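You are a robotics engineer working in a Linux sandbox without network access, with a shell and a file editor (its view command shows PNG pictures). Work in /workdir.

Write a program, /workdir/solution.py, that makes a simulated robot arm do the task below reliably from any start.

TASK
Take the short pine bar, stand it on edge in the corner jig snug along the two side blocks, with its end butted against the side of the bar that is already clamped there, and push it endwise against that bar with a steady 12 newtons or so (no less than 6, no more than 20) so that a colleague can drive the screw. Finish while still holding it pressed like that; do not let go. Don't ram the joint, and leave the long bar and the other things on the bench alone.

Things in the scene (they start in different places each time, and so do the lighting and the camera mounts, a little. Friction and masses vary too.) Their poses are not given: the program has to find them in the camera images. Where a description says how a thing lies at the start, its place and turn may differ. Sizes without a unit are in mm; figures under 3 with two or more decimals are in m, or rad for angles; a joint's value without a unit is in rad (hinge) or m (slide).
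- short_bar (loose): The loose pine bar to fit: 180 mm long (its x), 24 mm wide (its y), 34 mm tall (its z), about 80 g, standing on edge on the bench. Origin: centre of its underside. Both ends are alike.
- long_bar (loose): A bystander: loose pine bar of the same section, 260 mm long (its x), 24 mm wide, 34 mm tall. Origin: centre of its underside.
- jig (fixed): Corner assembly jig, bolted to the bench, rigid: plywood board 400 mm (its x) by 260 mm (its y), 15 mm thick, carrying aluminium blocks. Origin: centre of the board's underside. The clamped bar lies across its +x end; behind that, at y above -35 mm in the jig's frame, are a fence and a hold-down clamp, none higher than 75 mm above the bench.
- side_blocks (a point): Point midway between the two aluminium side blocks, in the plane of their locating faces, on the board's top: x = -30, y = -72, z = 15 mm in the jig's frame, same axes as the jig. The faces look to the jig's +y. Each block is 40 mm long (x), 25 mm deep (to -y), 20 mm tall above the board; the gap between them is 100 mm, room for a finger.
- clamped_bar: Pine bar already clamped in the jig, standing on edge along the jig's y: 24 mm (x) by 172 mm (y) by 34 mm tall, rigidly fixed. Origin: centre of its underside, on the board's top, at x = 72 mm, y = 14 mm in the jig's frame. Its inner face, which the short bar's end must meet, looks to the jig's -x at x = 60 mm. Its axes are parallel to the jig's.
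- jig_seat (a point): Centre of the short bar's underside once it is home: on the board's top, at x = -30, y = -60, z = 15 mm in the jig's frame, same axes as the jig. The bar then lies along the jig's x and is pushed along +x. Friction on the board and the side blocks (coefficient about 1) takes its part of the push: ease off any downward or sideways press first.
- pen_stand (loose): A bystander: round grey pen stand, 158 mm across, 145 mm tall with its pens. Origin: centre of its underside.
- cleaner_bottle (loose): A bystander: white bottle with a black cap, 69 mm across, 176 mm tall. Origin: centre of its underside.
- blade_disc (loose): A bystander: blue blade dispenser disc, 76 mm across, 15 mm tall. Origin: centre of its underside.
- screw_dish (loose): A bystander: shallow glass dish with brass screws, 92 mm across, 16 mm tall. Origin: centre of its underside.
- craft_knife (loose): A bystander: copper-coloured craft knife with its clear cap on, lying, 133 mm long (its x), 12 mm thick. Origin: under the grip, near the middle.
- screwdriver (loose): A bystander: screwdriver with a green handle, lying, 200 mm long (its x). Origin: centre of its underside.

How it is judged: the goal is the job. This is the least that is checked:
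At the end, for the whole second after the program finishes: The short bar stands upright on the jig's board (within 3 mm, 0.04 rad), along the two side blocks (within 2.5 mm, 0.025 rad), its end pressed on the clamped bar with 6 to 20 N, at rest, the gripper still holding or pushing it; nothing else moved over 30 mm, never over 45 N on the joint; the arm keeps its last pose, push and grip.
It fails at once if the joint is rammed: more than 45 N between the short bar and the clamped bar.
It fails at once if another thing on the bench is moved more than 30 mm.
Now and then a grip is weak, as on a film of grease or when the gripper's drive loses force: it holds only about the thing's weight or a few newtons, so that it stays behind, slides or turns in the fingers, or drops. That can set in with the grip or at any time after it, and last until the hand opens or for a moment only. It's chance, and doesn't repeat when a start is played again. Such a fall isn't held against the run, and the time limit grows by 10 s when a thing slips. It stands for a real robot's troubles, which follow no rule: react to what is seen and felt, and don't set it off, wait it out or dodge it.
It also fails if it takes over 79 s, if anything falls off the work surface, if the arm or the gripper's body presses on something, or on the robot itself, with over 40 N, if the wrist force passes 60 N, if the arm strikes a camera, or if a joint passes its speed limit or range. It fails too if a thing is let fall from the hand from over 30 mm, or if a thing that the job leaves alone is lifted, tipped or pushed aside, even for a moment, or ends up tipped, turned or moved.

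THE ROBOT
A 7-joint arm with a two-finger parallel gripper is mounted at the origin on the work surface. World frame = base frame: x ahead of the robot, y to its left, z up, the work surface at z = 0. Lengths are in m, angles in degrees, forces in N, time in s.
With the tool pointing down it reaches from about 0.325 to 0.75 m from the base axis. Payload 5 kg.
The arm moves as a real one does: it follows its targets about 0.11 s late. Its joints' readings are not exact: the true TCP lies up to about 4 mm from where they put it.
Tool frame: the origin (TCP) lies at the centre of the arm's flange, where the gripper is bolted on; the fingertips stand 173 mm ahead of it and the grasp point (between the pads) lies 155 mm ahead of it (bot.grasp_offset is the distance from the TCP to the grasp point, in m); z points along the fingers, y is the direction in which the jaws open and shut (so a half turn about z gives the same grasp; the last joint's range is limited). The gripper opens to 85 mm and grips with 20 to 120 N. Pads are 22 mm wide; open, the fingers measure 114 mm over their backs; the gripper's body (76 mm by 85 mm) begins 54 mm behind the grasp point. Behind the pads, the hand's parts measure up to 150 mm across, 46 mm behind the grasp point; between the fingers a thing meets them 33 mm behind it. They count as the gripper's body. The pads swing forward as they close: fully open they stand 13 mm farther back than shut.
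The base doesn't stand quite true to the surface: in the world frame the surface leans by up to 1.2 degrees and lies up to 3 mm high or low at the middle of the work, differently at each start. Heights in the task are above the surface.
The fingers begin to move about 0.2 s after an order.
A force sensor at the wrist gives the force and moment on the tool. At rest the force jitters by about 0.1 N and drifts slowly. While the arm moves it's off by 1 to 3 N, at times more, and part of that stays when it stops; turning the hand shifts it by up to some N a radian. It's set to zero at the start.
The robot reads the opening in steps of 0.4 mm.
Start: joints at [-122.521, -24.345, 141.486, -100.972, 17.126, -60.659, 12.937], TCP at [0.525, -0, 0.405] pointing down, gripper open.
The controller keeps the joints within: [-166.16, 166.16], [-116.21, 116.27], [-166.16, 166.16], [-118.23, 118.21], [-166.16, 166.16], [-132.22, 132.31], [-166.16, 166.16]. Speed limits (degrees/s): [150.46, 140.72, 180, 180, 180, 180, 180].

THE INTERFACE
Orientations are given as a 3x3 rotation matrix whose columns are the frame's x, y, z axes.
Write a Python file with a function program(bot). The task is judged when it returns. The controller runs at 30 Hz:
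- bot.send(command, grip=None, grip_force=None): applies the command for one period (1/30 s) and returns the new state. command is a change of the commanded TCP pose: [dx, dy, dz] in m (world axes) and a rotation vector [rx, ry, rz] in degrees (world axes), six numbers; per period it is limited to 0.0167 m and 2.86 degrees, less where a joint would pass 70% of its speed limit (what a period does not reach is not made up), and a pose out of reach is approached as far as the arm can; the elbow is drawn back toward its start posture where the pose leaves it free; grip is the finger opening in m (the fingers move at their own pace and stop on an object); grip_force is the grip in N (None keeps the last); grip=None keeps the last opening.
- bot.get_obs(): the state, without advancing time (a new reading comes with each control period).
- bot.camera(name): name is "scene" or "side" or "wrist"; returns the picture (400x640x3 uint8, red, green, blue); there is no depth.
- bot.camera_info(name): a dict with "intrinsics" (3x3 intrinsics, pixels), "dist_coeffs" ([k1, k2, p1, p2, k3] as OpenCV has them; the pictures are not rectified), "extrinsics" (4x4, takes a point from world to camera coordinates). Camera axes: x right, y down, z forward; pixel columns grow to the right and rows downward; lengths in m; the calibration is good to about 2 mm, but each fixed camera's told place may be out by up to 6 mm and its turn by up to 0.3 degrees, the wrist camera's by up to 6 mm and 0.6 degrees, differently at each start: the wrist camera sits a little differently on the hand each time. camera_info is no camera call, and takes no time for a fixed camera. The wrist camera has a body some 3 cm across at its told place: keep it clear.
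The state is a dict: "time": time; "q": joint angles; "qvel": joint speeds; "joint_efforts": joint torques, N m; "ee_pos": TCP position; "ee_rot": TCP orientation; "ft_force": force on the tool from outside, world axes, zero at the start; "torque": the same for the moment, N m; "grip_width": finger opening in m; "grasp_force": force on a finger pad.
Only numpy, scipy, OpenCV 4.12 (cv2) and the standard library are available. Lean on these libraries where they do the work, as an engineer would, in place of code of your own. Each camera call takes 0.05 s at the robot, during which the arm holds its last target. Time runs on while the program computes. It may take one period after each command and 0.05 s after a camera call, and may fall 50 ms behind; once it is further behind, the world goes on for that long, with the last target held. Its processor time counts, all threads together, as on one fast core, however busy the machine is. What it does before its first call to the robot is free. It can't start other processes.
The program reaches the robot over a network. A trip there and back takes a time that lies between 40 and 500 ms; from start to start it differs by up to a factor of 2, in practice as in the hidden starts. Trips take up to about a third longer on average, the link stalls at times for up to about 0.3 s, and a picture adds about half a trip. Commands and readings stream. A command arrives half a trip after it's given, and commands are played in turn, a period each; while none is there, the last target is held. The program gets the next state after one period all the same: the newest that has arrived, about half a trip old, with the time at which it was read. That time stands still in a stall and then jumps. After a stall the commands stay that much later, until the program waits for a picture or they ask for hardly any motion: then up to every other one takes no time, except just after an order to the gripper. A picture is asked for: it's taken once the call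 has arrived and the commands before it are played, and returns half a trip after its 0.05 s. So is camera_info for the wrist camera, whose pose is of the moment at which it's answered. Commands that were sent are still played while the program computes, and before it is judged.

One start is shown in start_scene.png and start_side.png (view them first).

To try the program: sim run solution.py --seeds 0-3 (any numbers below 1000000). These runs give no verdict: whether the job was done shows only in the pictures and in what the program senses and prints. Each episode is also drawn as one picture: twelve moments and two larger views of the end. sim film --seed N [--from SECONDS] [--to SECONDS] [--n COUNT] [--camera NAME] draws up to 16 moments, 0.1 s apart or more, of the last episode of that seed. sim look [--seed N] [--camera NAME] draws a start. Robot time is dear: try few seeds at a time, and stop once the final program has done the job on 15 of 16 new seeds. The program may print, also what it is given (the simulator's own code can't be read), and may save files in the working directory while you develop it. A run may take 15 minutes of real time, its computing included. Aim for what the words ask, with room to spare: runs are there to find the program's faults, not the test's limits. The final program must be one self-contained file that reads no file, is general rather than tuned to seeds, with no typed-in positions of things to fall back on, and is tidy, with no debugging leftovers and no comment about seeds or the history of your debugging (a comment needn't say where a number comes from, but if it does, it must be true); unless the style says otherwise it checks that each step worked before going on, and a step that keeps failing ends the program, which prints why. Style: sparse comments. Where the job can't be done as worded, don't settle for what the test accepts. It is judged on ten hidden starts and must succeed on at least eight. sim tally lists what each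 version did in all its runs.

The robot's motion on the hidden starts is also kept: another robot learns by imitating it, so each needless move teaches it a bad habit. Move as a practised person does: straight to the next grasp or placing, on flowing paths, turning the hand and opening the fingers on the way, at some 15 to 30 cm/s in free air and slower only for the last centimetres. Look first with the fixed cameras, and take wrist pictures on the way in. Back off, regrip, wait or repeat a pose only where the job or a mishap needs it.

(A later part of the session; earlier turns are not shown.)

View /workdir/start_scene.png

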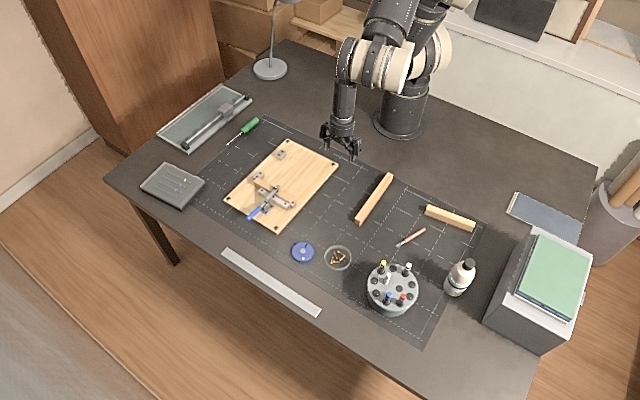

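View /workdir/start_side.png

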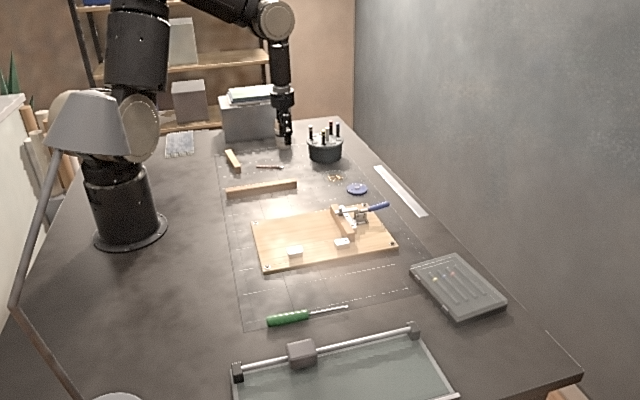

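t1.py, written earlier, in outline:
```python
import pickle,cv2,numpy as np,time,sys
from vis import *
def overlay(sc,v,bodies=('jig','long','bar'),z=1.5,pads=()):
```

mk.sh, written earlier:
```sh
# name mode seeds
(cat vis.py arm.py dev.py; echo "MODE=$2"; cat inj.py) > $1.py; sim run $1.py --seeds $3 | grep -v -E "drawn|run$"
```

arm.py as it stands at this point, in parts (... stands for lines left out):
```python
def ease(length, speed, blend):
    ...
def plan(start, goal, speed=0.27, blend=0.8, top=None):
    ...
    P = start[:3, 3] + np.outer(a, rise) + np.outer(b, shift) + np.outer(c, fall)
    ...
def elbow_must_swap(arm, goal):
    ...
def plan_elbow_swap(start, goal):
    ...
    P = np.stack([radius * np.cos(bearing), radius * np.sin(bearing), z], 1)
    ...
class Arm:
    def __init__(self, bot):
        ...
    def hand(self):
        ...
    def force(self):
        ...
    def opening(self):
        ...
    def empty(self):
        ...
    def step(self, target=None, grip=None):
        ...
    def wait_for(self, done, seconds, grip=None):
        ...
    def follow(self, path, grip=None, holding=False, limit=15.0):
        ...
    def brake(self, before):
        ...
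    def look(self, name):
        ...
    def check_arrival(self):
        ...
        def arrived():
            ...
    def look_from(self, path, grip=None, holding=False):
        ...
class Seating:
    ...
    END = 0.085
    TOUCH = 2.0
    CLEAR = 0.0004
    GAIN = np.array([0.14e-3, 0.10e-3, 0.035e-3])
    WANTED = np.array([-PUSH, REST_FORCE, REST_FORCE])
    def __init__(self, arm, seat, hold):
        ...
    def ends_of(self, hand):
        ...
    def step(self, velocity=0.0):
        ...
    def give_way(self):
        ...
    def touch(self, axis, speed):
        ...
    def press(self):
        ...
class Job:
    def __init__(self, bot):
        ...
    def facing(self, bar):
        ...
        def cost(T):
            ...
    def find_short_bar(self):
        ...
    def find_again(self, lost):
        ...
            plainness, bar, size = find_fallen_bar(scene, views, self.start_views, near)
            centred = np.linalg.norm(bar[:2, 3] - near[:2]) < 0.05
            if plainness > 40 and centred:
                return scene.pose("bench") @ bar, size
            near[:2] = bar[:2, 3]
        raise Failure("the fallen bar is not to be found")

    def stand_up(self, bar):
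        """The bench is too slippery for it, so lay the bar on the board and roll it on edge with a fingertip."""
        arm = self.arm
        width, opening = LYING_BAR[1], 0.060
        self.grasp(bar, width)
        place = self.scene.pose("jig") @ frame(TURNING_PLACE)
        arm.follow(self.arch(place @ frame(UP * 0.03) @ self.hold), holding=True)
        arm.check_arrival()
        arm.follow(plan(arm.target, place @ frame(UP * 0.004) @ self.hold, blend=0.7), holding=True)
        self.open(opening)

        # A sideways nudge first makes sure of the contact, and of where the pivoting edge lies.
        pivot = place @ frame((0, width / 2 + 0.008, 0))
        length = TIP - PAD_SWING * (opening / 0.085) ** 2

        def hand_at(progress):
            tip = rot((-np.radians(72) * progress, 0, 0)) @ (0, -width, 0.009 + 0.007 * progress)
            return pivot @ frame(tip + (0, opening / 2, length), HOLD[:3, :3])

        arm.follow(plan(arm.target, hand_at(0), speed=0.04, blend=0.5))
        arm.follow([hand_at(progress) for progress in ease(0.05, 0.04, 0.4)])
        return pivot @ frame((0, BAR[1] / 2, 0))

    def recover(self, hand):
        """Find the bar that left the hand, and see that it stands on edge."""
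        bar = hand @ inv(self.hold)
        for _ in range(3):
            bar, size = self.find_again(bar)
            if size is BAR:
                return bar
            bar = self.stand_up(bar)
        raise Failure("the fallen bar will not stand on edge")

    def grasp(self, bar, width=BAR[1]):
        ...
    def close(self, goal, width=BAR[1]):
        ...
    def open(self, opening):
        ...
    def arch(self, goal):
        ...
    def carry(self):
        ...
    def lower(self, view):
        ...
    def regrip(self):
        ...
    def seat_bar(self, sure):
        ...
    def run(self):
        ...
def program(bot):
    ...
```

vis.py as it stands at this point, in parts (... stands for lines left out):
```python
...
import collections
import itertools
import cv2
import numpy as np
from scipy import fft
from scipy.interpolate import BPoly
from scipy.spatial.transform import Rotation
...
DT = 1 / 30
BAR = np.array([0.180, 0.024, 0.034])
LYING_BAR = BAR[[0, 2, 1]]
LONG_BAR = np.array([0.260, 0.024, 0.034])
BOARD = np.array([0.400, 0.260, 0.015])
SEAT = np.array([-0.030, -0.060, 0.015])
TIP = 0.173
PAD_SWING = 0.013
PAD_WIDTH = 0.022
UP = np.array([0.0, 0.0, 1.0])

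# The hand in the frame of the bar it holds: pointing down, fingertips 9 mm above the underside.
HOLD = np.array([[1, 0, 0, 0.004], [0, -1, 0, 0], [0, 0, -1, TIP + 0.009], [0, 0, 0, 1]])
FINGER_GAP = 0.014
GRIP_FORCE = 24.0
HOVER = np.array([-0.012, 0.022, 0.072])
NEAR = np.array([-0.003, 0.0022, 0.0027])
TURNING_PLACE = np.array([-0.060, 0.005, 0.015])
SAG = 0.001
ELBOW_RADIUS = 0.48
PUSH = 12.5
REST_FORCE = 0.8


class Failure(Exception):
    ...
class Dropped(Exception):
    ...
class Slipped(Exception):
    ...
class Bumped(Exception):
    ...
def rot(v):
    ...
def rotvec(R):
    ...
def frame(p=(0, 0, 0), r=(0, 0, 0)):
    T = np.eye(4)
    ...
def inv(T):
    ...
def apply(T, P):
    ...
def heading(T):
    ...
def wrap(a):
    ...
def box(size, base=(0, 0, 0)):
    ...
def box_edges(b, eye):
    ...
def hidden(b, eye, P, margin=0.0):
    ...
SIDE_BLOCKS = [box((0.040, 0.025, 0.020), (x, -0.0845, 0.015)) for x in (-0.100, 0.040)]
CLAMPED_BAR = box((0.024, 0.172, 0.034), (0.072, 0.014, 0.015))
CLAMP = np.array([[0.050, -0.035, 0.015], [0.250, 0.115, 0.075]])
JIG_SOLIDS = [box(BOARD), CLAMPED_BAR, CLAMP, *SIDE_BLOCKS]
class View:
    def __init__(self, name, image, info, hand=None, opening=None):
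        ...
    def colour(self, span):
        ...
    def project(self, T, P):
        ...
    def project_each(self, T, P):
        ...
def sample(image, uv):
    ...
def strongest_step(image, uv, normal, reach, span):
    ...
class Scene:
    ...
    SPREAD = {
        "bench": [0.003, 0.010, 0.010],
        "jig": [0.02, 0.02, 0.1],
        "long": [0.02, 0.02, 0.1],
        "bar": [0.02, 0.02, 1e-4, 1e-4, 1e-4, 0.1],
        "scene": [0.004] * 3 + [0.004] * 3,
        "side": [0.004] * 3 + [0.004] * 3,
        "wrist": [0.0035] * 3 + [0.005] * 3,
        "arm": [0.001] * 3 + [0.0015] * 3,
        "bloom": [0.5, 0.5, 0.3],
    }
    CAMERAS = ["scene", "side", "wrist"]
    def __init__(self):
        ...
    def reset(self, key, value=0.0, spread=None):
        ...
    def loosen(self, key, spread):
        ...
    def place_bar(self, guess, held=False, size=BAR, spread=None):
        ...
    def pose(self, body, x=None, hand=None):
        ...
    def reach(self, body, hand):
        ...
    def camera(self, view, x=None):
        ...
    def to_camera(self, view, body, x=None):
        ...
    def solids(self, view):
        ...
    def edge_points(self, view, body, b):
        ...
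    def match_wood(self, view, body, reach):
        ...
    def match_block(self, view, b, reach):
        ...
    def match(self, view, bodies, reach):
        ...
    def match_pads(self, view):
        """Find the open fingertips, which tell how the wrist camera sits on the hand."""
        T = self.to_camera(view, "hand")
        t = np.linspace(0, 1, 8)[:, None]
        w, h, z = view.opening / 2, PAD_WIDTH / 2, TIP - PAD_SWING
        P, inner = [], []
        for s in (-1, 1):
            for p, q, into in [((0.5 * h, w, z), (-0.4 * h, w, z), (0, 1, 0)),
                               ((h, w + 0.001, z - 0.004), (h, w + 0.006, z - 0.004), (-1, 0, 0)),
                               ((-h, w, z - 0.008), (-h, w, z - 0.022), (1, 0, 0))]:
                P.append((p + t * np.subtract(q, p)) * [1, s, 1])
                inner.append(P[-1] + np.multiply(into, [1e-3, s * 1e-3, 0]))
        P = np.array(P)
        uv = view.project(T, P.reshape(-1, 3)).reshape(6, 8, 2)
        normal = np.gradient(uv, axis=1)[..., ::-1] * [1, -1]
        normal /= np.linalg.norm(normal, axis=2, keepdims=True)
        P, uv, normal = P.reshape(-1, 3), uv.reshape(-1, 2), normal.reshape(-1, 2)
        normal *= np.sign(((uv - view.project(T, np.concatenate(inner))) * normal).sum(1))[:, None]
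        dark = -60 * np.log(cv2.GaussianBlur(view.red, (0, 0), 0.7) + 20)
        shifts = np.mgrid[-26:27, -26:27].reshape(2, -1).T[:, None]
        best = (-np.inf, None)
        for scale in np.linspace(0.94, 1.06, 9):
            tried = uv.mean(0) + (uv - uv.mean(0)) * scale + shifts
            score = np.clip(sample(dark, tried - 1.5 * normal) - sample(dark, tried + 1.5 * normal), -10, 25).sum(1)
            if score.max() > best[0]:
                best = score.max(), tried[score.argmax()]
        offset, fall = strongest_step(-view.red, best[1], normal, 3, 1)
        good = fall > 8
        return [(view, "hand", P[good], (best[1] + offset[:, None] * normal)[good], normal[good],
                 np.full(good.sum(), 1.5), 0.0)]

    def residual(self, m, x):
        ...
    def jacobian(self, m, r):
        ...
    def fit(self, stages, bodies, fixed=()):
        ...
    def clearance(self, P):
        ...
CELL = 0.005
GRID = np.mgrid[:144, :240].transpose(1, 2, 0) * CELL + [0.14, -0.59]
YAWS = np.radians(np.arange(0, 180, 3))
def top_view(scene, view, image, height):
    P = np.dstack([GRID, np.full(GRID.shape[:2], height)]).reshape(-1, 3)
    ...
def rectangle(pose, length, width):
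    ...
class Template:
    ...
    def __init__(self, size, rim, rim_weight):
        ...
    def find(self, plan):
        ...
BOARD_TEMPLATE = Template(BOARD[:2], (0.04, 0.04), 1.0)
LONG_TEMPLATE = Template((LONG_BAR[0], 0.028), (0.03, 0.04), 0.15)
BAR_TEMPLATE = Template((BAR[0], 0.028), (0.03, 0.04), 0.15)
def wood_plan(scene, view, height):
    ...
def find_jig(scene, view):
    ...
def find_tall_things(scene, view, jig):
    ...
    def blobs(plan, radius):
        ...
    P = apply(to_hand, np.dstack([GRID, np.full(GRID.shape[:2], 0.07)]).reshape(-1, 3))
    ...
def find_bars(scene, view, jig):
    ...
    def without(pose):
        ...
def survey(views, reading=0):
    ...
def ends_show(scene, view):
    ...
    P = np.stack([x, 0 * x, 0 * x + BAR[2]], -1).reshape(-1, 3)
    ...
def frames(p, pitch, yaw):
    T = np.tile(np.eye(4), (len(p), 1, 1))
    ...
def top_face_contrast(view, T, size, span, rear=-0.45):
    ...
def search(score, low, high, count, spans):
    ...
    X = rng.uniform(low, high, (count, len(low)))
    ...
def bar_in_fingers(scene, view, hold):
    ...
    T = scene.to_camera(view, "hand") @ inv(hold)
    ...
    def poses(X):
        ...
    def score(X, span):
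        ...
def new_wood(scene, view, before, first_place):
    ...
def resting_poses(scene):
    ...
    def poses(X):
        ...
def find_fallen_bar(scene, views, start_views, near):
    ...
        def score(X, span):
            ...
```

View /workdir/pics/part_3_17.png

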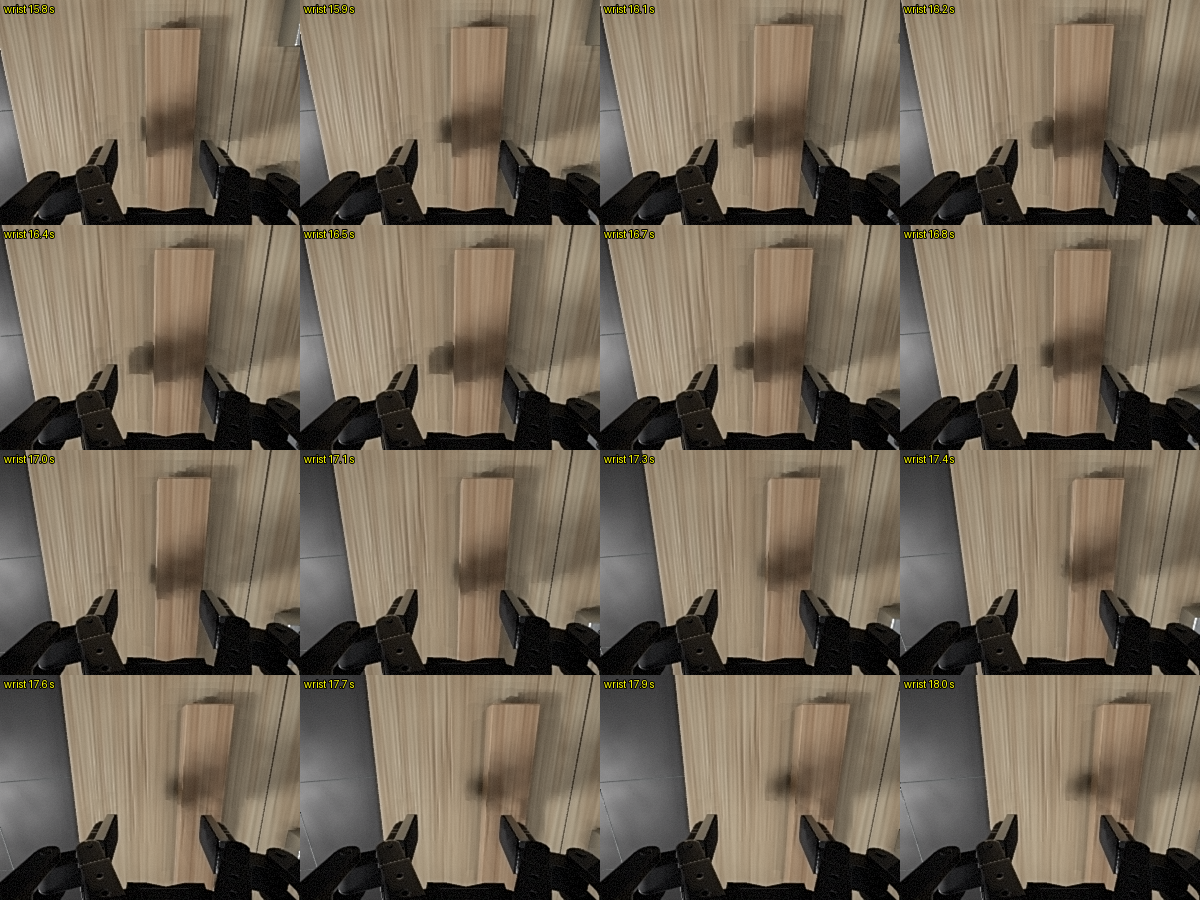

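```bash
cd /workdir; python - <<'E'
s=open('arm.py').read()
a=s.index("    def stand_up");b=s.index("    def recover")
s=s[:a]+'''    def stand_up(self, bar):
        """Lay the bar overhanging the side blocks, so that it tips over their edge onto its narrow face."""
        arm = self.arm
        self.grasp(bar, LYING_BAR[1])
        place = self.scene.pose("jig") @ frame(TIPPING_PLACE)
        arm.follow(self.arch(place @ frame(UP * 0.03) @ self.hold), holding=True)
        arm.check_arrival()
        arm.follow(plan(arm.target, place @ frame(UP * 0.002) @ self.hold, blend=0.7), holding=True)
        self.open(0.064)
        return place @ frame((0, 0.015, 0))

'''+s[b:]
open('arm.py','w').write(s)
s=open('vis.py').read()
s=s.replace("TURNING_PLACE = np.array([-0.060, 0.005, 0.015])","TIPPING_PLACE = np.array([-0.045, -0.068, 0.035])")
open('vis.py','w').write(s)
E
(sh mk.sh i3 "('drop',62,'carry',3);TIPPING_PLACE[1]=-0.0695" 17 > o1.txt &  sh mk.sh i4 "('drop',62,'carry',3);TIPPING_PLACE[1]=-0.066" 17 > o2.txt ; wait); cat o1.txt o2.txt
```

```text
seed 17: ran (48.47 s, 1.69 s of it while the program computed)
  peaks (forces smoothed over 0.04 s; joint_speed as a share of its limit): {'wrist_N': 26.7, 'joint_speed': 0.25}
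  printed:
    log 44474
    lift 0.0
    inject 7.025
    EXC Dropped carry 7.9
    The bar is not in the fingers; looking for it.
    fallen [(43.2, array([ 503.34, -270.64,   15.  ]), array([ 0.  ,  0.  , -2.93])), (49.6, array([ 503.78, -268.61,   15.  ]), array([ 0.  ,  0.  , -3.14]))]
    lift 0.0
    fallen [(51.1, array([ 506.06, -256.59,   15.  ]), array([ 0.  ,  0.  , -4.05])), (46.7, array([ 501.83, -274.25,   15.  ]), array([ 0.  ,  0.  , -0.07]))]
    lift 0.0
    inhand 7.87 10.26 [ -0.14   0.49 -10.48 -31.25   2.36] [-1.31  0.55 -1.55 16.56  2.71]
    EXC Slipped touch 31.45
    touch 31.4 [-7.    4.2  -6.05 -7.    4.2  -6.05] [ 0.   -0.16 -0.02] [ 0.03  0.01 -0.  ]
    The bar has moved in the fingers; taking it afresh.
    touch 37.0 [-6.96  4.67 -0.55 -6.96  4.67 -0.55] [-2.8   0.79  9.54] [-0.02 -0.07  0.  ]
    touch 41.8 [-6.96 -2.45 -0.45 -6.96 -2.17 -0.45] [0.88 8.43 1.12] [-0.01 -0.03  0.05]
    press 45.8 [ 2.09 -2.71 -0.39  2.09 -2.43 -0.39] [-11.65   0.83   2.27] [ 0.01 -0.04 -0.05]
    The bar is seated and held against the clamped bar with 11.6 N.
    after [-11.7    0.84   1.54] [-11.82   0.84   1.35] [-11.46   1.27   1.77]
    qmax [165.  56. 162. 117.  41.  61.  31.] {'find_short_bar': 3, 'grasp': 2, 'close': 38, 'carry': 27, 'find_again': 2, 'stand_up': 23, 'open': 1, 'lower': 1, 'seat_bar': 1, 'touch': 15, 'regrip': 21, 'press': 12, 'after': 12}
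seed 17: ran (47.74 s, 1.48 s of it while the program computed)
  peaks (forces smoothed over 0.04 s; joint_speed as a share of its limit): {'wrist_N': 24.26, 'joint_speed': 0.25}
  printed:
    log 48679
    lift 0.0
    inject 6.7917
    EXC Dropped carry 7.6917
    The bar is not in the fingers; looking for it.
    fallen [(43.8, array([ 503.66, -269.44,   15.  ]), array([ 0.  ,  0.  , -4.91])), (50.9, array([ 504.46, -267.23,   15.  ]), array([ 0.  ,  0.  , -4.81]))]
    lift 0.0
    fallen [(54.1, array([ 506.64, -255.78,   15.  ]), array([ 0.  ,  0.  , -4.65])), (46.6, array([ 502.5 , -269.19,   15.  ]), array([ 0.  ,  0.  , -4.56]))]
    lift 0.0
    inhand 7.99 10.05 [  0.16   0.72  -9.25 -47.52   3.54] [ -0.95   0.57  -0.53 -16.73   4.62]
    EXC Slipped touch 31.1917
    touch 31.2 [-7.    4.2  -6.05 -7.    4.2  -6.05] [ 0.42 -0.17 -0.13] [0.04 0.1  0.01]
    The bar has moved in the fingers; taking it afresh.
    touch 36.8 [-7.01  4.68 -0.56 -7.01  4.68 -0.55] [-2.88  0.54  8.24] [-0.09 -0.09 -0.02]
    touch 41.0 [-7.01 -1.93 -0.48 -7.01 -1.92 -0.47] [-0.72  7.62  0.92] [-0.07 -0.05  0.  ]
    press 45.1 [ 2.36 -2.25 -0.43  2.36 -2.24 -0.42] [-11.59   0.88   2.31] [-0.04 -0.11  0.03]
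    The bar is seated and held against the clamped bar with 11.6 N.
    after [-11.3    0.97   1.67] [-11.43   0.49   1.54] [-11.07   0.97   2.14]
    qmax [165.  56. 162. 117.  40.  61.  31.] {'find_short_bar': 3, 'grasp': 2, 'close': 27, 'carry': 27, 'find_again': 1, 'stand_up': 25, 'open': 1, 'lower': 1, 'seat_bar': 1, 'touch': 13, 'regrip': 14, 'press': 11, 'after': 12}
```

```bash
cd /workdir; cat ih.py; cat > ih3.py <<'E'
from t1 import *
import glob
ims=[]
for k in sys.argv[1:]:
    log,pics,sd,hold=pickle.load(open(f'd/e{k}.pkl','rb'))
    p=[p for p in pics if p[5]=='carry'][-1];v=View(*p[:5])
    sc=Scene();sc.__dict__.update(sd)
    h=inv(sc.bar_guess);print(k,h[:3,3]*1000,sc.x[sc.at['wrist']]*1000,sc.x[sc.at['arm']]*1000)
    s=bar_in_fingers(sc,v,h)
    ims.append(np.hstack([cv2.resize(p[1][...,::-1],None,fx=1.5,fy=1.5),overlay(sc,v,('bar','jig'))]))
cv2.imwrite('pics/a.png',np.vstack(ims))
E
python ih3.py 44474 48679
```

View /workdir/pics/a.png

```text
import sys,glob
from t1 import *
for f in sys.argv[1:]:
    log,pics,sd,hold=pickle.load(open(f,'rb'))
    sc=Scene();sc.__dict__.update(sd);v=View(*pics[4][:5])
    if hold[2,3]<.1835: hold=frame(UP*.002)@hold
    t=time.process_time();bar_in_fingers(sc,v,hold);print('   ',f,time.process_time()-t,hold[2,3],len(sc.tall))
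44474 [  4.    0.  183.6] [ 0.3 -0.6  3.8 -4.4  1.3  4.3] [ 0.   0.4  0.3 -0.8 -0.4  0.1]
inhand 7.87 10.26 [ -0.1   0.5 -10.5 -31.3   2.4] [-1.3  0.5 -1.6 16.6  2.7]
48679 [  4.    0.  183.5] [ 0.3 -0.7  3.9 -4.9  1.6  4.2] [ 0.1  0.3  0.2 -0.8 -0.4  0.1]
inhand 7.99 10.05 [  0.2   0.7  -9.2 -47.5   3.5] [ -1.    0.6  -0.5 -16.7   4.6]
```

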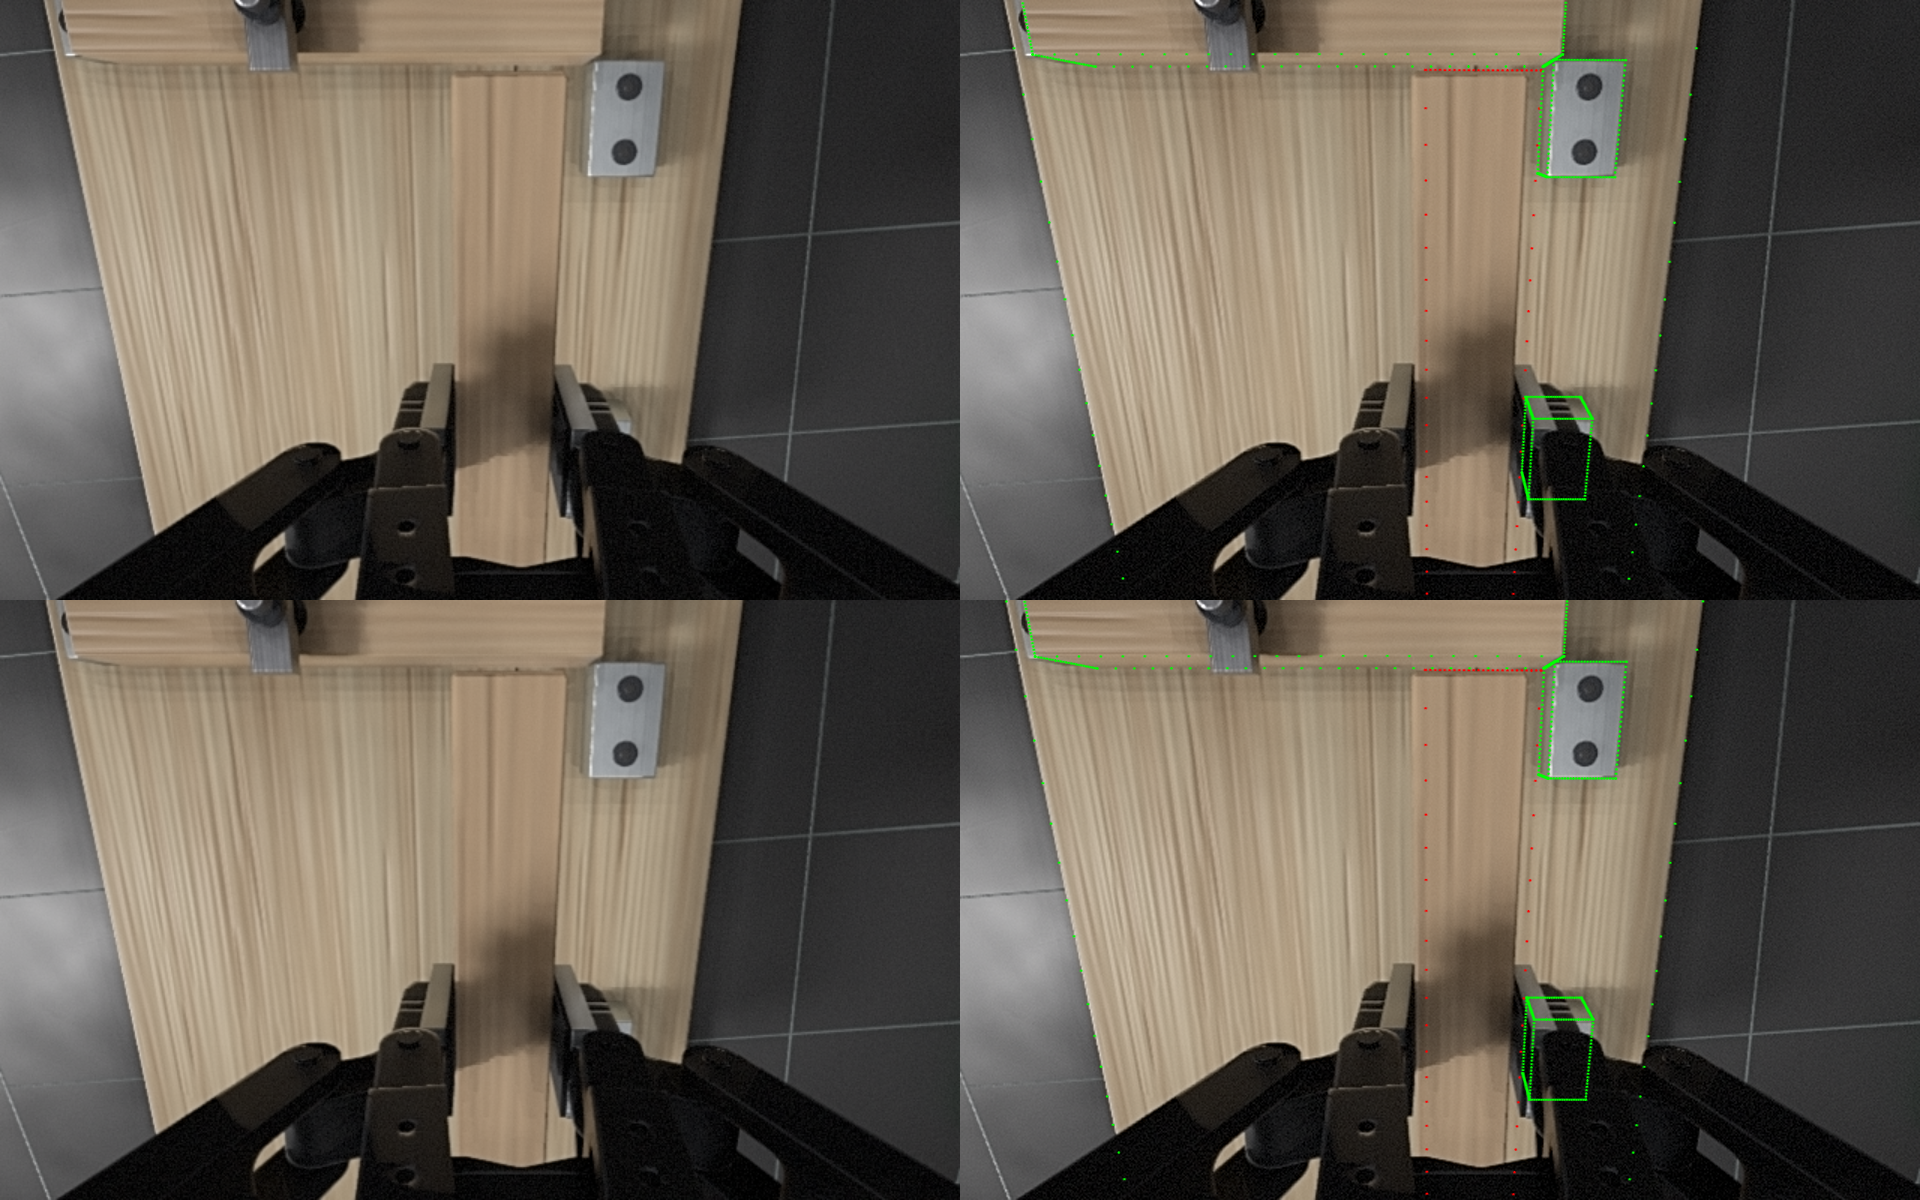

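```bash
cd /workdir; cat > pd.py <<'E'
from t1 import *
ims=[]
for k in sys.argv[1:]:
    log,pics,sd,hold=pickle.load(open(f'd/e{k}.pkl','rb'))
    V=[View(*p[:5]) for p in pics[:3]]
    m=Scene().match_pads(V[2]);sc=survey(V)
    print(k,sc.x[sc.at['wrist']]*1000,sd['x'][sc.at['wrist']]*1000,len(m[0][2]),sc.residual(m[0],sc.x).std(),sc.residual(m[0],sd['x']).std())
    V[2].rgb=255*(V[2].rgb/255)**.6
    ims.append(overlay(sc,V[2],pads=m,z=3)[500:])
cv2.imwrite('pics/a.png',np.vstack(ims))
E
python pd.py 44474 9869
```

View /workdir/pics/a.png

```text
44474 [ 0.4 -0.4  3.9 -2.7  1.4  4.4] [ 0.3 -0.6  3.8 -4.4  1.3  4.3] 40 0.3500610550581077 0.35640895857867766
9869 [-2.8  4.1 -1.5 -3.7  3.   1. ] [-3.   3.7 -1.4 -6.7  4.2  0.1] 46 0.3493958352156876 0.3560152402287091
```

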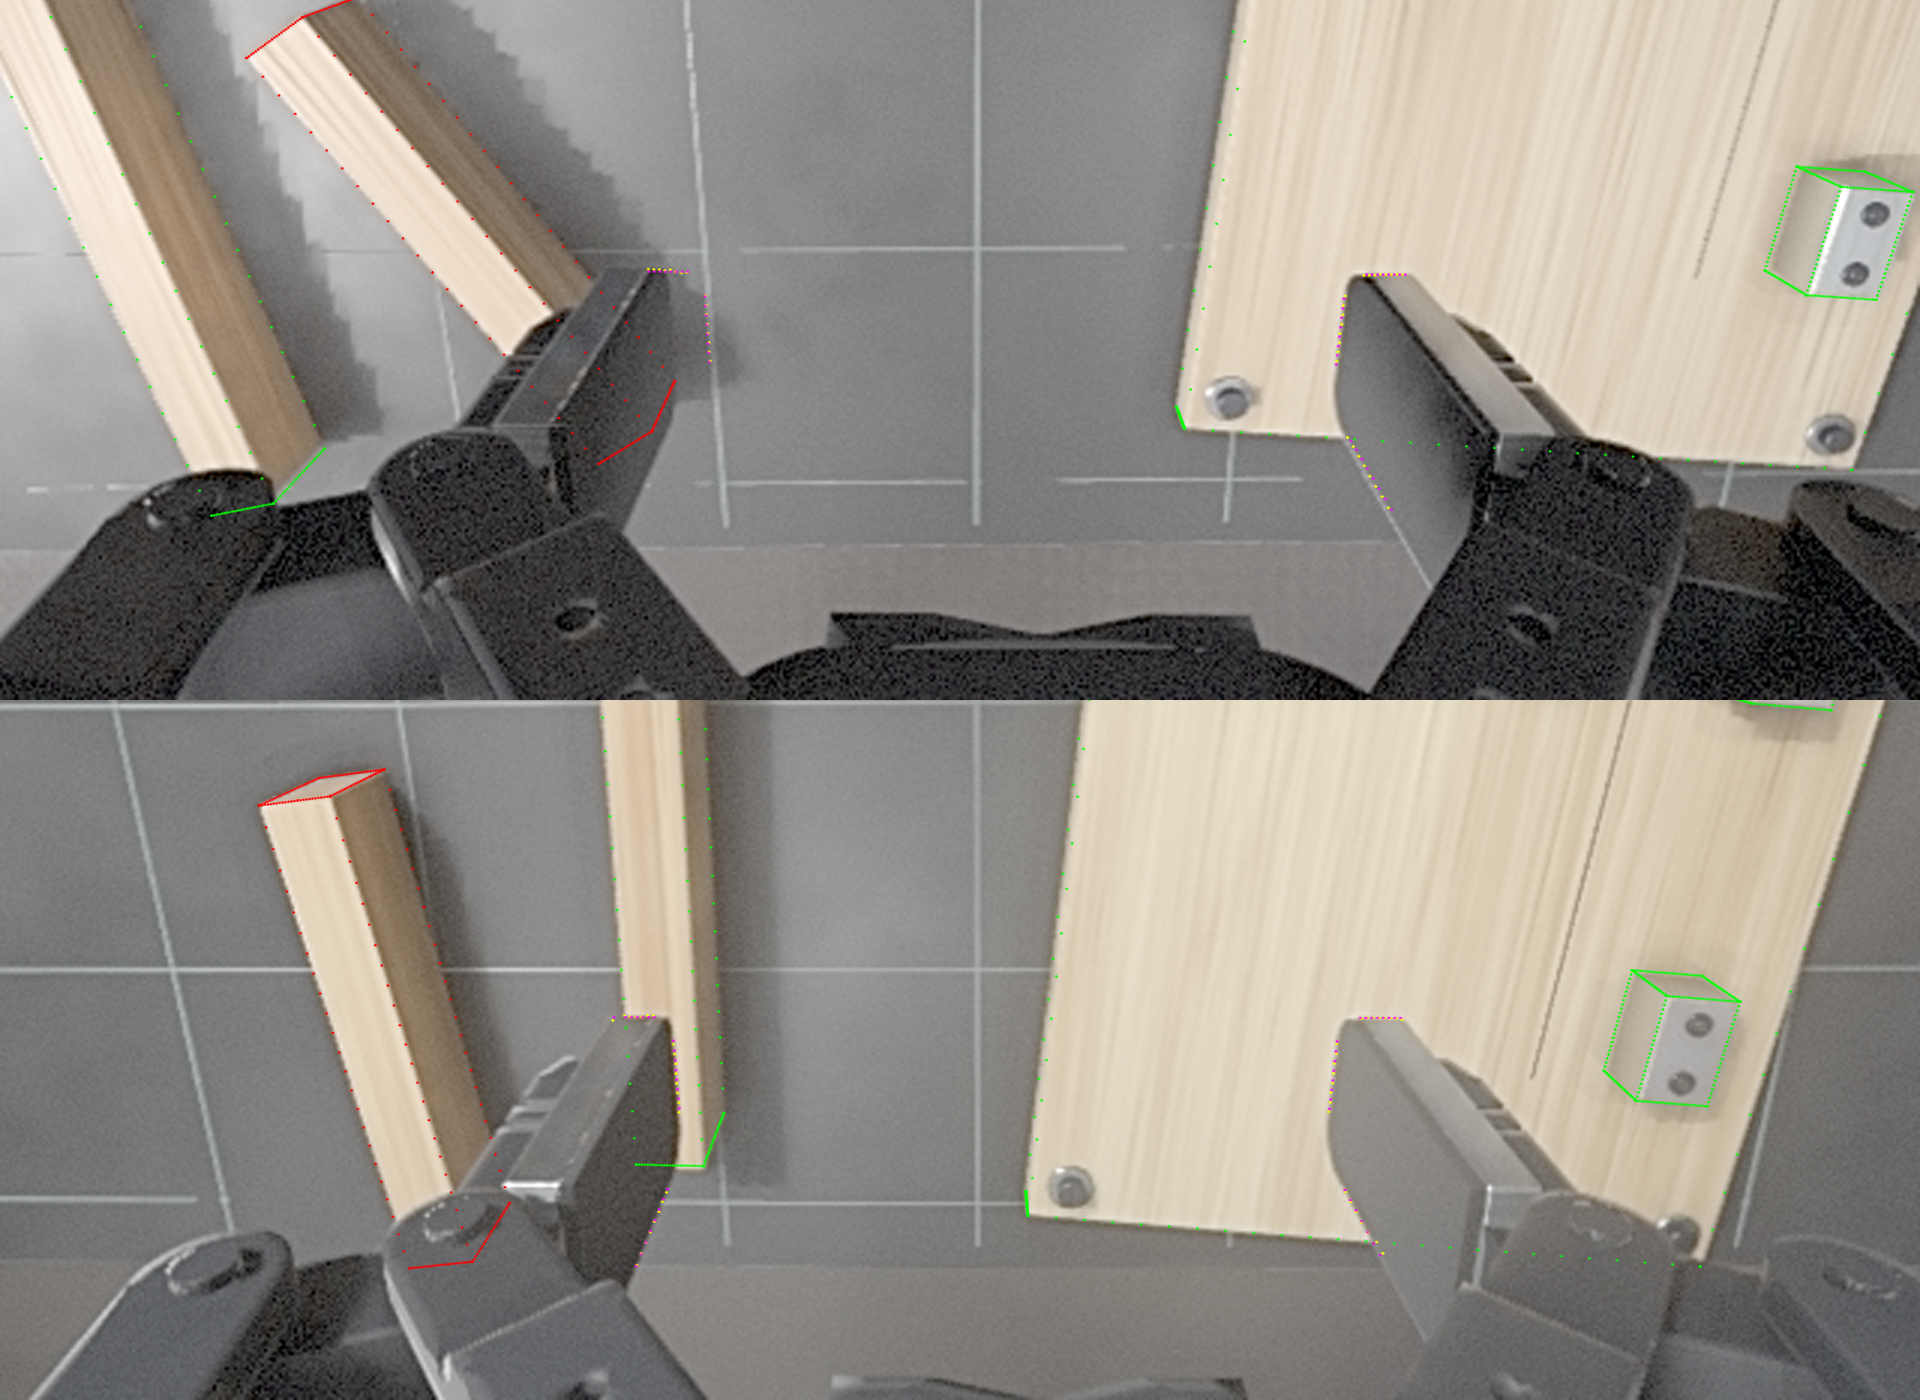

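```bash
cd /workdir; cp vis.py vis_old.py; python - <<'E'
s=open('vis.py').read()
s=s.replace('''        dark = -60 * np.log(cv2.GaussianBlur(view.red, (0, 0), 0.7) + 20)
''','''        unlined = cv2.morphologyEx(cv2.GaussianBlur(view.red, (0, 0), 0.7), cv2.MORPH_OPEN, np.ones((5, 5)))
        dark = -60 * np.log(unlined + 20)
''')
open('vis.py','w').write(s)
E
cat > pe.py <<'E'
from t1 import *
import vis_old,glob,os
seen=set();ims=[]
items=[]
for f in sorted(glob.glob('d/e*.pkl'),key=os.path.getmtime,reverse=True):
    D=pickle.load(open(f,'rb'))
    try: items.append((f,[p[:5] for p in D[1][:3]]))
    except Exception: pass
for f in glob.glob('d/s*.pkl'):
    D=pickle.load(open(f,'rb'));o=D['obs'];items.append((f,[(n,*D[n],frame(o['ee_pos'],o['ee_rot']),o['grip_width']) for n in Scene.CAMERAS]))
for f,P in items:
    try: key=tuple(np.round(np.asarray(P[0][2]['extrinsics'])[:3,3],5))
    except Exception: continue
    if key in seen: continue
    seen.add(key)
    V=[View(*p) for p in P]
    a=survey(V);b=vis_old.survey([vis_old.View(*p) for p in P]);m=Scene().match_pads(V[2])
    print(len(ims),f,a.x[a.at['wrist']]*1000,(a.x-b.x)[a.at['wrist']][:3]*1000,len(m[0][2]),round(a.residual(m[0],a.x).std(),2))
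    V[2].rgb=255*(V[2].rgb/255)**.6
    ims.append(overlay(a,V[2],(),pads=m,z=1.5)[350:540,280:760])
while len(ims)%4: ims.append(ims[0]*0)
cv2.imwrite('pics/a.png',np.vstack([np.hstack(ims[i:i+4]) for i in range(0,len(ims),4)]))
E
python pe.py
```

View /workdir/pics/a.png

```text
0 d/e48679.pkl [-2.  -2.  -4.1 -3.2 -0.3  5.4] [-2.4 -1.6 -8. ] 44 0.42
1 d/e35096.pkl [-0.6  4.1  2.4 -5.   1.9  5.1] [-0. -0.  0.] 43 0.37
2 d/e9869.pkl [-2.8  4.1 -1.5 -3.7  3.   1. ] [0. 0. 0.] 46 0.35
3 d/e19866.pkl [-1.   5.2 -2.3 -1.1  3.5  0.5] [0. 0. 0.] 43 0.31
4 d/e62102.pkl [-6.8  0.4 -2.9 -5.2 -0.2 -2.4] [0. 0. 0.] 41 0.4
5 d/e45672.pkl [ 1.3  0.4 -2.7 -3.7 -3.8 -6.5] [ 0.7 -1.6 -2.5] 26 1.0
6 d/e42457.pkl [-1.7 -2.9  5.2 -0.7  3.5  0.5] [0. 0. 0.] 47 0.24
7 d/e2690.pkl [ 1.4 -0.3 -0.9 -2.8  2.3 -7. ] [-0. -0. -0.] 47 0.28
8 d/e59904.pkl [-2.   3.8  4.7  0.2  0.1  3.5] [0. 0. 0.] 48 0.3
9 d/e60485.pkl [-4.5 -3.9  0.2  1.5 -0.1  1.7] [-0.  -0.1 -0. ] 40 0.77
10 d/e48688.pkl [ 1.1  1.5 -1.8 -1.6  3.7  1.1] [0. 0. 0.] 47 0.32
11 d/e34803.pkl [-1.4 -3.4 -3.   0.4  0.7 -4.5] [0.  0.  0.1] 32 1.55
12 d/e14453.pkl [ 0.2 -3.8  1.8  0.   0.3  2.4] [0. 0. 0.] 47 0.51
13 d/e40749.pkl [-0.1  4.4  3.6 -1.7  5.   4.3] [0. 0. 0.] 47 0.33
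14 d/e59679.pkl [ 0.4  1.3 -3.4 -5.6 -0.3 -3.2] [0. 0. 0.] 48 0.24
15 d/e10822.pkl [-5.5  2.6  0.6 -5.2 -0.3 -3.2] [0. 0. 0.] 40 0.35
16 d/e43267.pkl [-0.9  1.  -2.1 -0.5 -1.9 -1.2] [0. 0. 0.] 47 0.26
17 d/s7.pkl [ 0.5  1.  -0.8 -2.5  3.6 -0.9] [ 0. -0.  0.] 41 0.31
18 d/s10.pkl [-4.9  2.7  4.5 -3.8 -1.5 -3.4] [-0.  0.  0.] 46 0.17
19 d/s9.pkl [-3.4  1.1 -0.8 -1.   1.8 -5. ] [0. 0. 0.] 42 0.25
20 d/s8.pkl [-3.6  1.8 -0.3 -4.9  2.8  4.4] [0. 0. 0.] 48 0.32
21 d/s1.pkl [ 0.8  3.9 -0.2 -2.5 -2.3 -4.4] [0. 0. 0.] 48 0.24
22 d/s4.pkl [-1.6 -2.1  4.8 -3.   1.3 -4.3] [0. 0. 0.] 39 0.18
```

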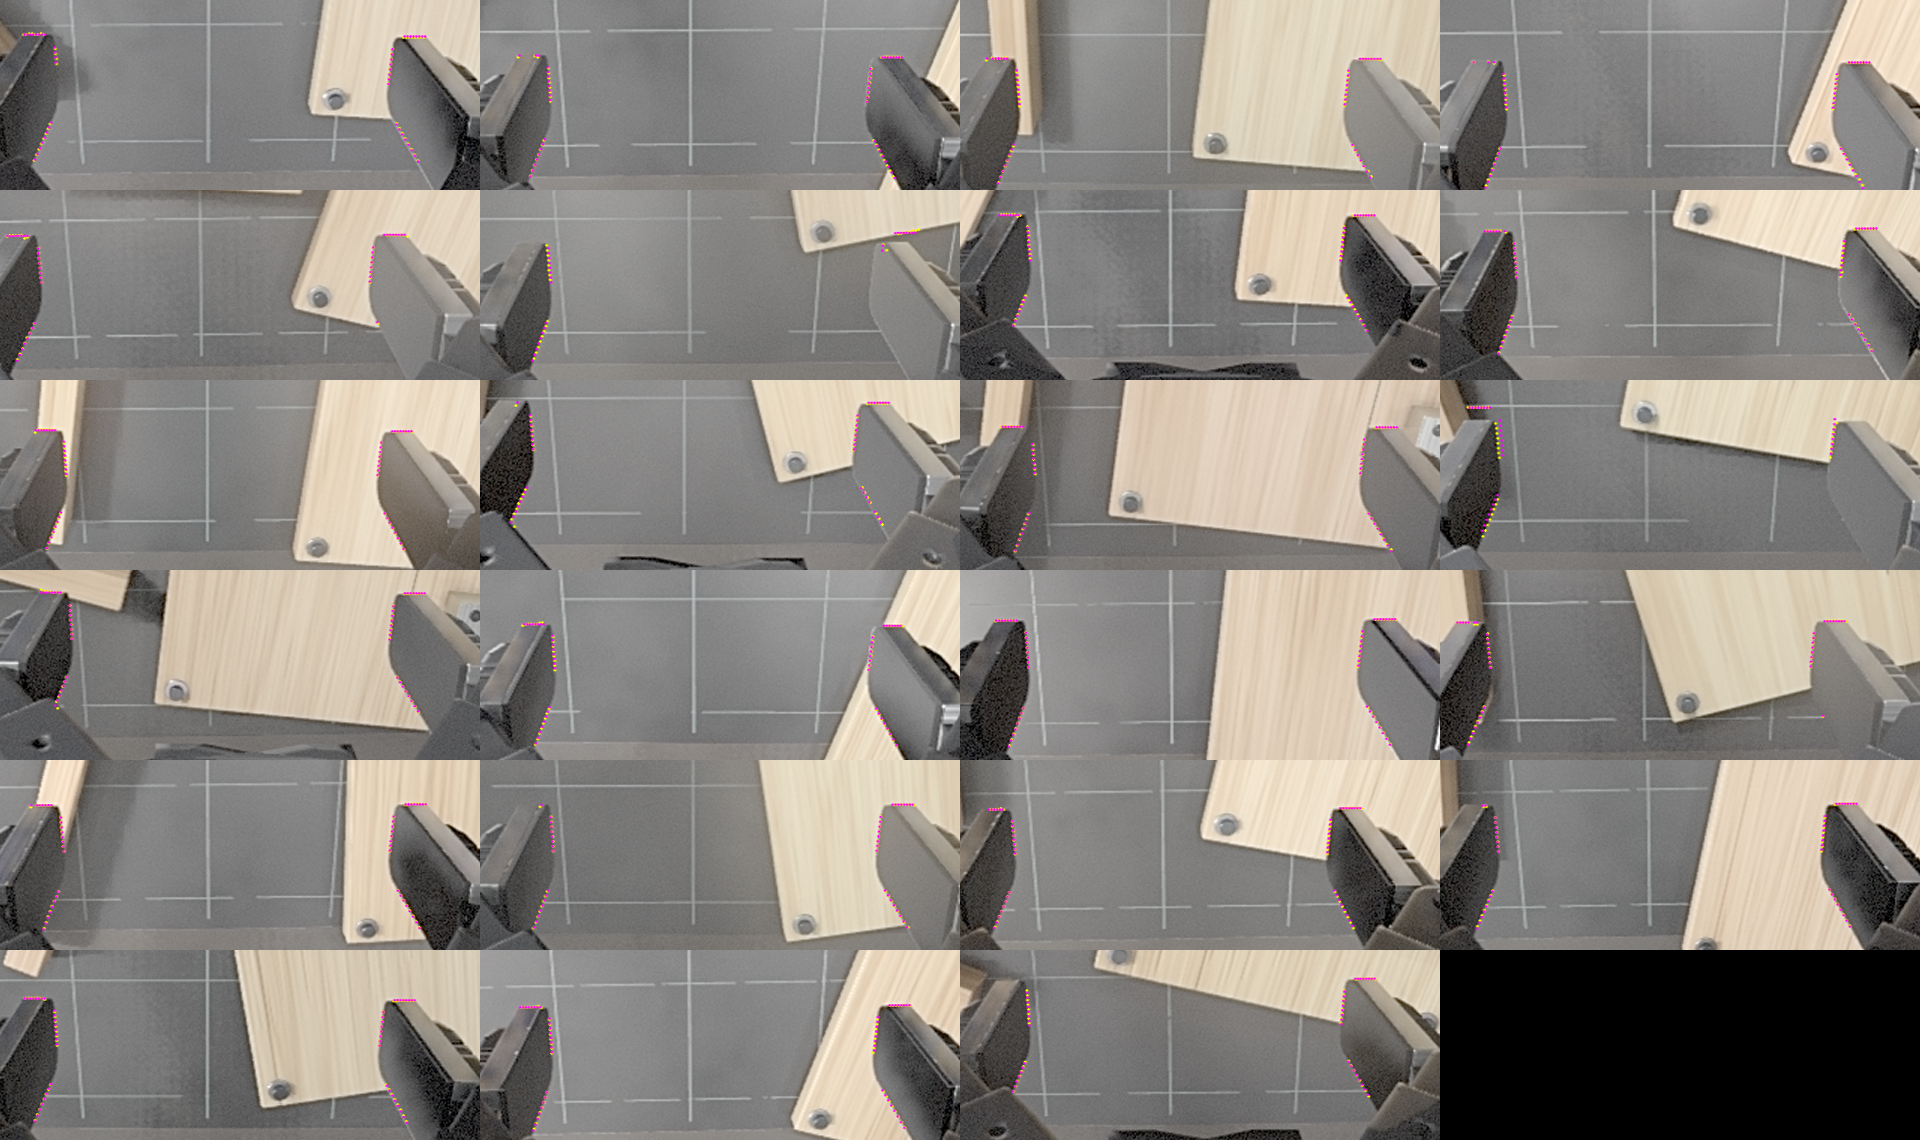

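```bash
cd /workdir; python - <<'E'
s=open('vis.py').read()
s=s.replace('''            score = np.clip(sample(dark, tried - 1.5 * normal) - sample(dark, tried + 1.5 * normal), -10, 25).sum(1)
''','''            step = (sample(dark, tried - 1.5 * normal) - sample(dark, tried + 1.5 * normal)).reshape(-1, 6, 8)
            step = np.clip(step, -20, 20).mean(2)
            score = np.sqrt(np.maximum(step, -0.6 * step)).sum(1)
''')
open('vis.py','w').write(s)
E
python pe.py
```

View /workdir/pics/a.png

```text
0 d/e48679.pkl [-2.  -2.  -4.1 -3.2 -0.3  5.4] [-2.4 -1.6 -8. ] 44 0.42
1 d/e35096.pkl [-0.6  4.1  2.4 -5.1  1.8  4.9] [0. 0. 0.] 43 0.38
2 d/e9869.pkl [-2.8  4.1 -1.5 -3.7  3.   1. ] [0. 0. 0.] 46 0.35
3 d/e19866.pkl [-1.   5.2 -2.3 -1.1  3.5  0.5] [0. 0. 0.] 43 0.31
4 d/e62102.pkl [-6.8  0.4 -2.9 -5.2 -0.2 -2.6] [-0. -0.  0.] 41 0.41
5 d/e45672.pkl [ 0.7  3.1 -0.9 -3.8 -1.9  1.3] [ 0.1  1.1 -0.7] 35 0.9
6 d/e42457.pkl [-1.7 -2.9  5.2 -0.7  3.5  0.5] [-0.  0. -0.] 47 0.25
7 d/e2690.pkl [ 1.4 -0.3 -0.9 -2.8  2.3 -7. ] [-0. -0. -0.] 47 0.28
8 d/e59904.pkl [-2.   3.8  4.7  0.2  0.1  3.5] [0. 0. 0.] 48 0.3
9 d/e60485.pkl [-4.5 -3.9  0.1  1.5 -0.1  1.7] [-0.  -0.1 -0.1] 40 0.53
10 d/e48688.pkl [ 1.1  1.5 -1.8 -1.6  3.7  1.1] [0. 0. 0.] 47 0.32
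11 d/e34803.pkl [-2.2  0.2 -3.3  0.   1.6 -3.6] [-0.7  3.6 -0.3] 34 0.24
12 d/e14453.pkl [ 0.2 -3.8  1.8  0.   0.3  2.4] [0. 0. 0.] 47 0.51
13 d/e40749.pkl [-0.1  4.4  3.6 -1.7  5.   4.3] [0. 0. 0.] 47 0.33
14 d/e59679.pkl [ 0.4  1.3 -3.4 -5.5 -0.2 -3.3] [-0.  0.  0.] 48 0.24
15 d/e10822.pkl [-5.5  2.6  0.6 -5.2 -0.3 -3.2] [0. 0. 0.] 40 0.35
16 d/e43267.pkl [-0.9  1.  -2.1 -0.5 -1.9 -1.2] [0. 0. 0.] 47 0.26
17 d/s7.pkl [ 0.5  1.  -0.8 -2.5  3.7 -1.7] [0. 0. 0.] 42 0.33
18 d/s10.pkl [-4.9  2.7  4.5 -3.8 -1.5 -3.4] [-0.  0.  0.] 46 0.17
19 d/s9.pkl [-3.4  1.2 -0.8 -1.   1.9 -5.4] [-0.  0. -0.] 43 0.44
20 d/s8.pkl [-3.6  1.8 -0.3 -4.9  2.8  4.4] [0. 0. 0.] 48 0.32
21 d/s1.pkl [ 0.8  3.9 -0.2 -2.5 -2.3 -4.4] [0. 0. 0.] 48 0.24
22 d/s4.pkl [-1.6 -2.1  4.8 -3.   1.3 -4.3] [0. 0. 0.] 39 0.18
```

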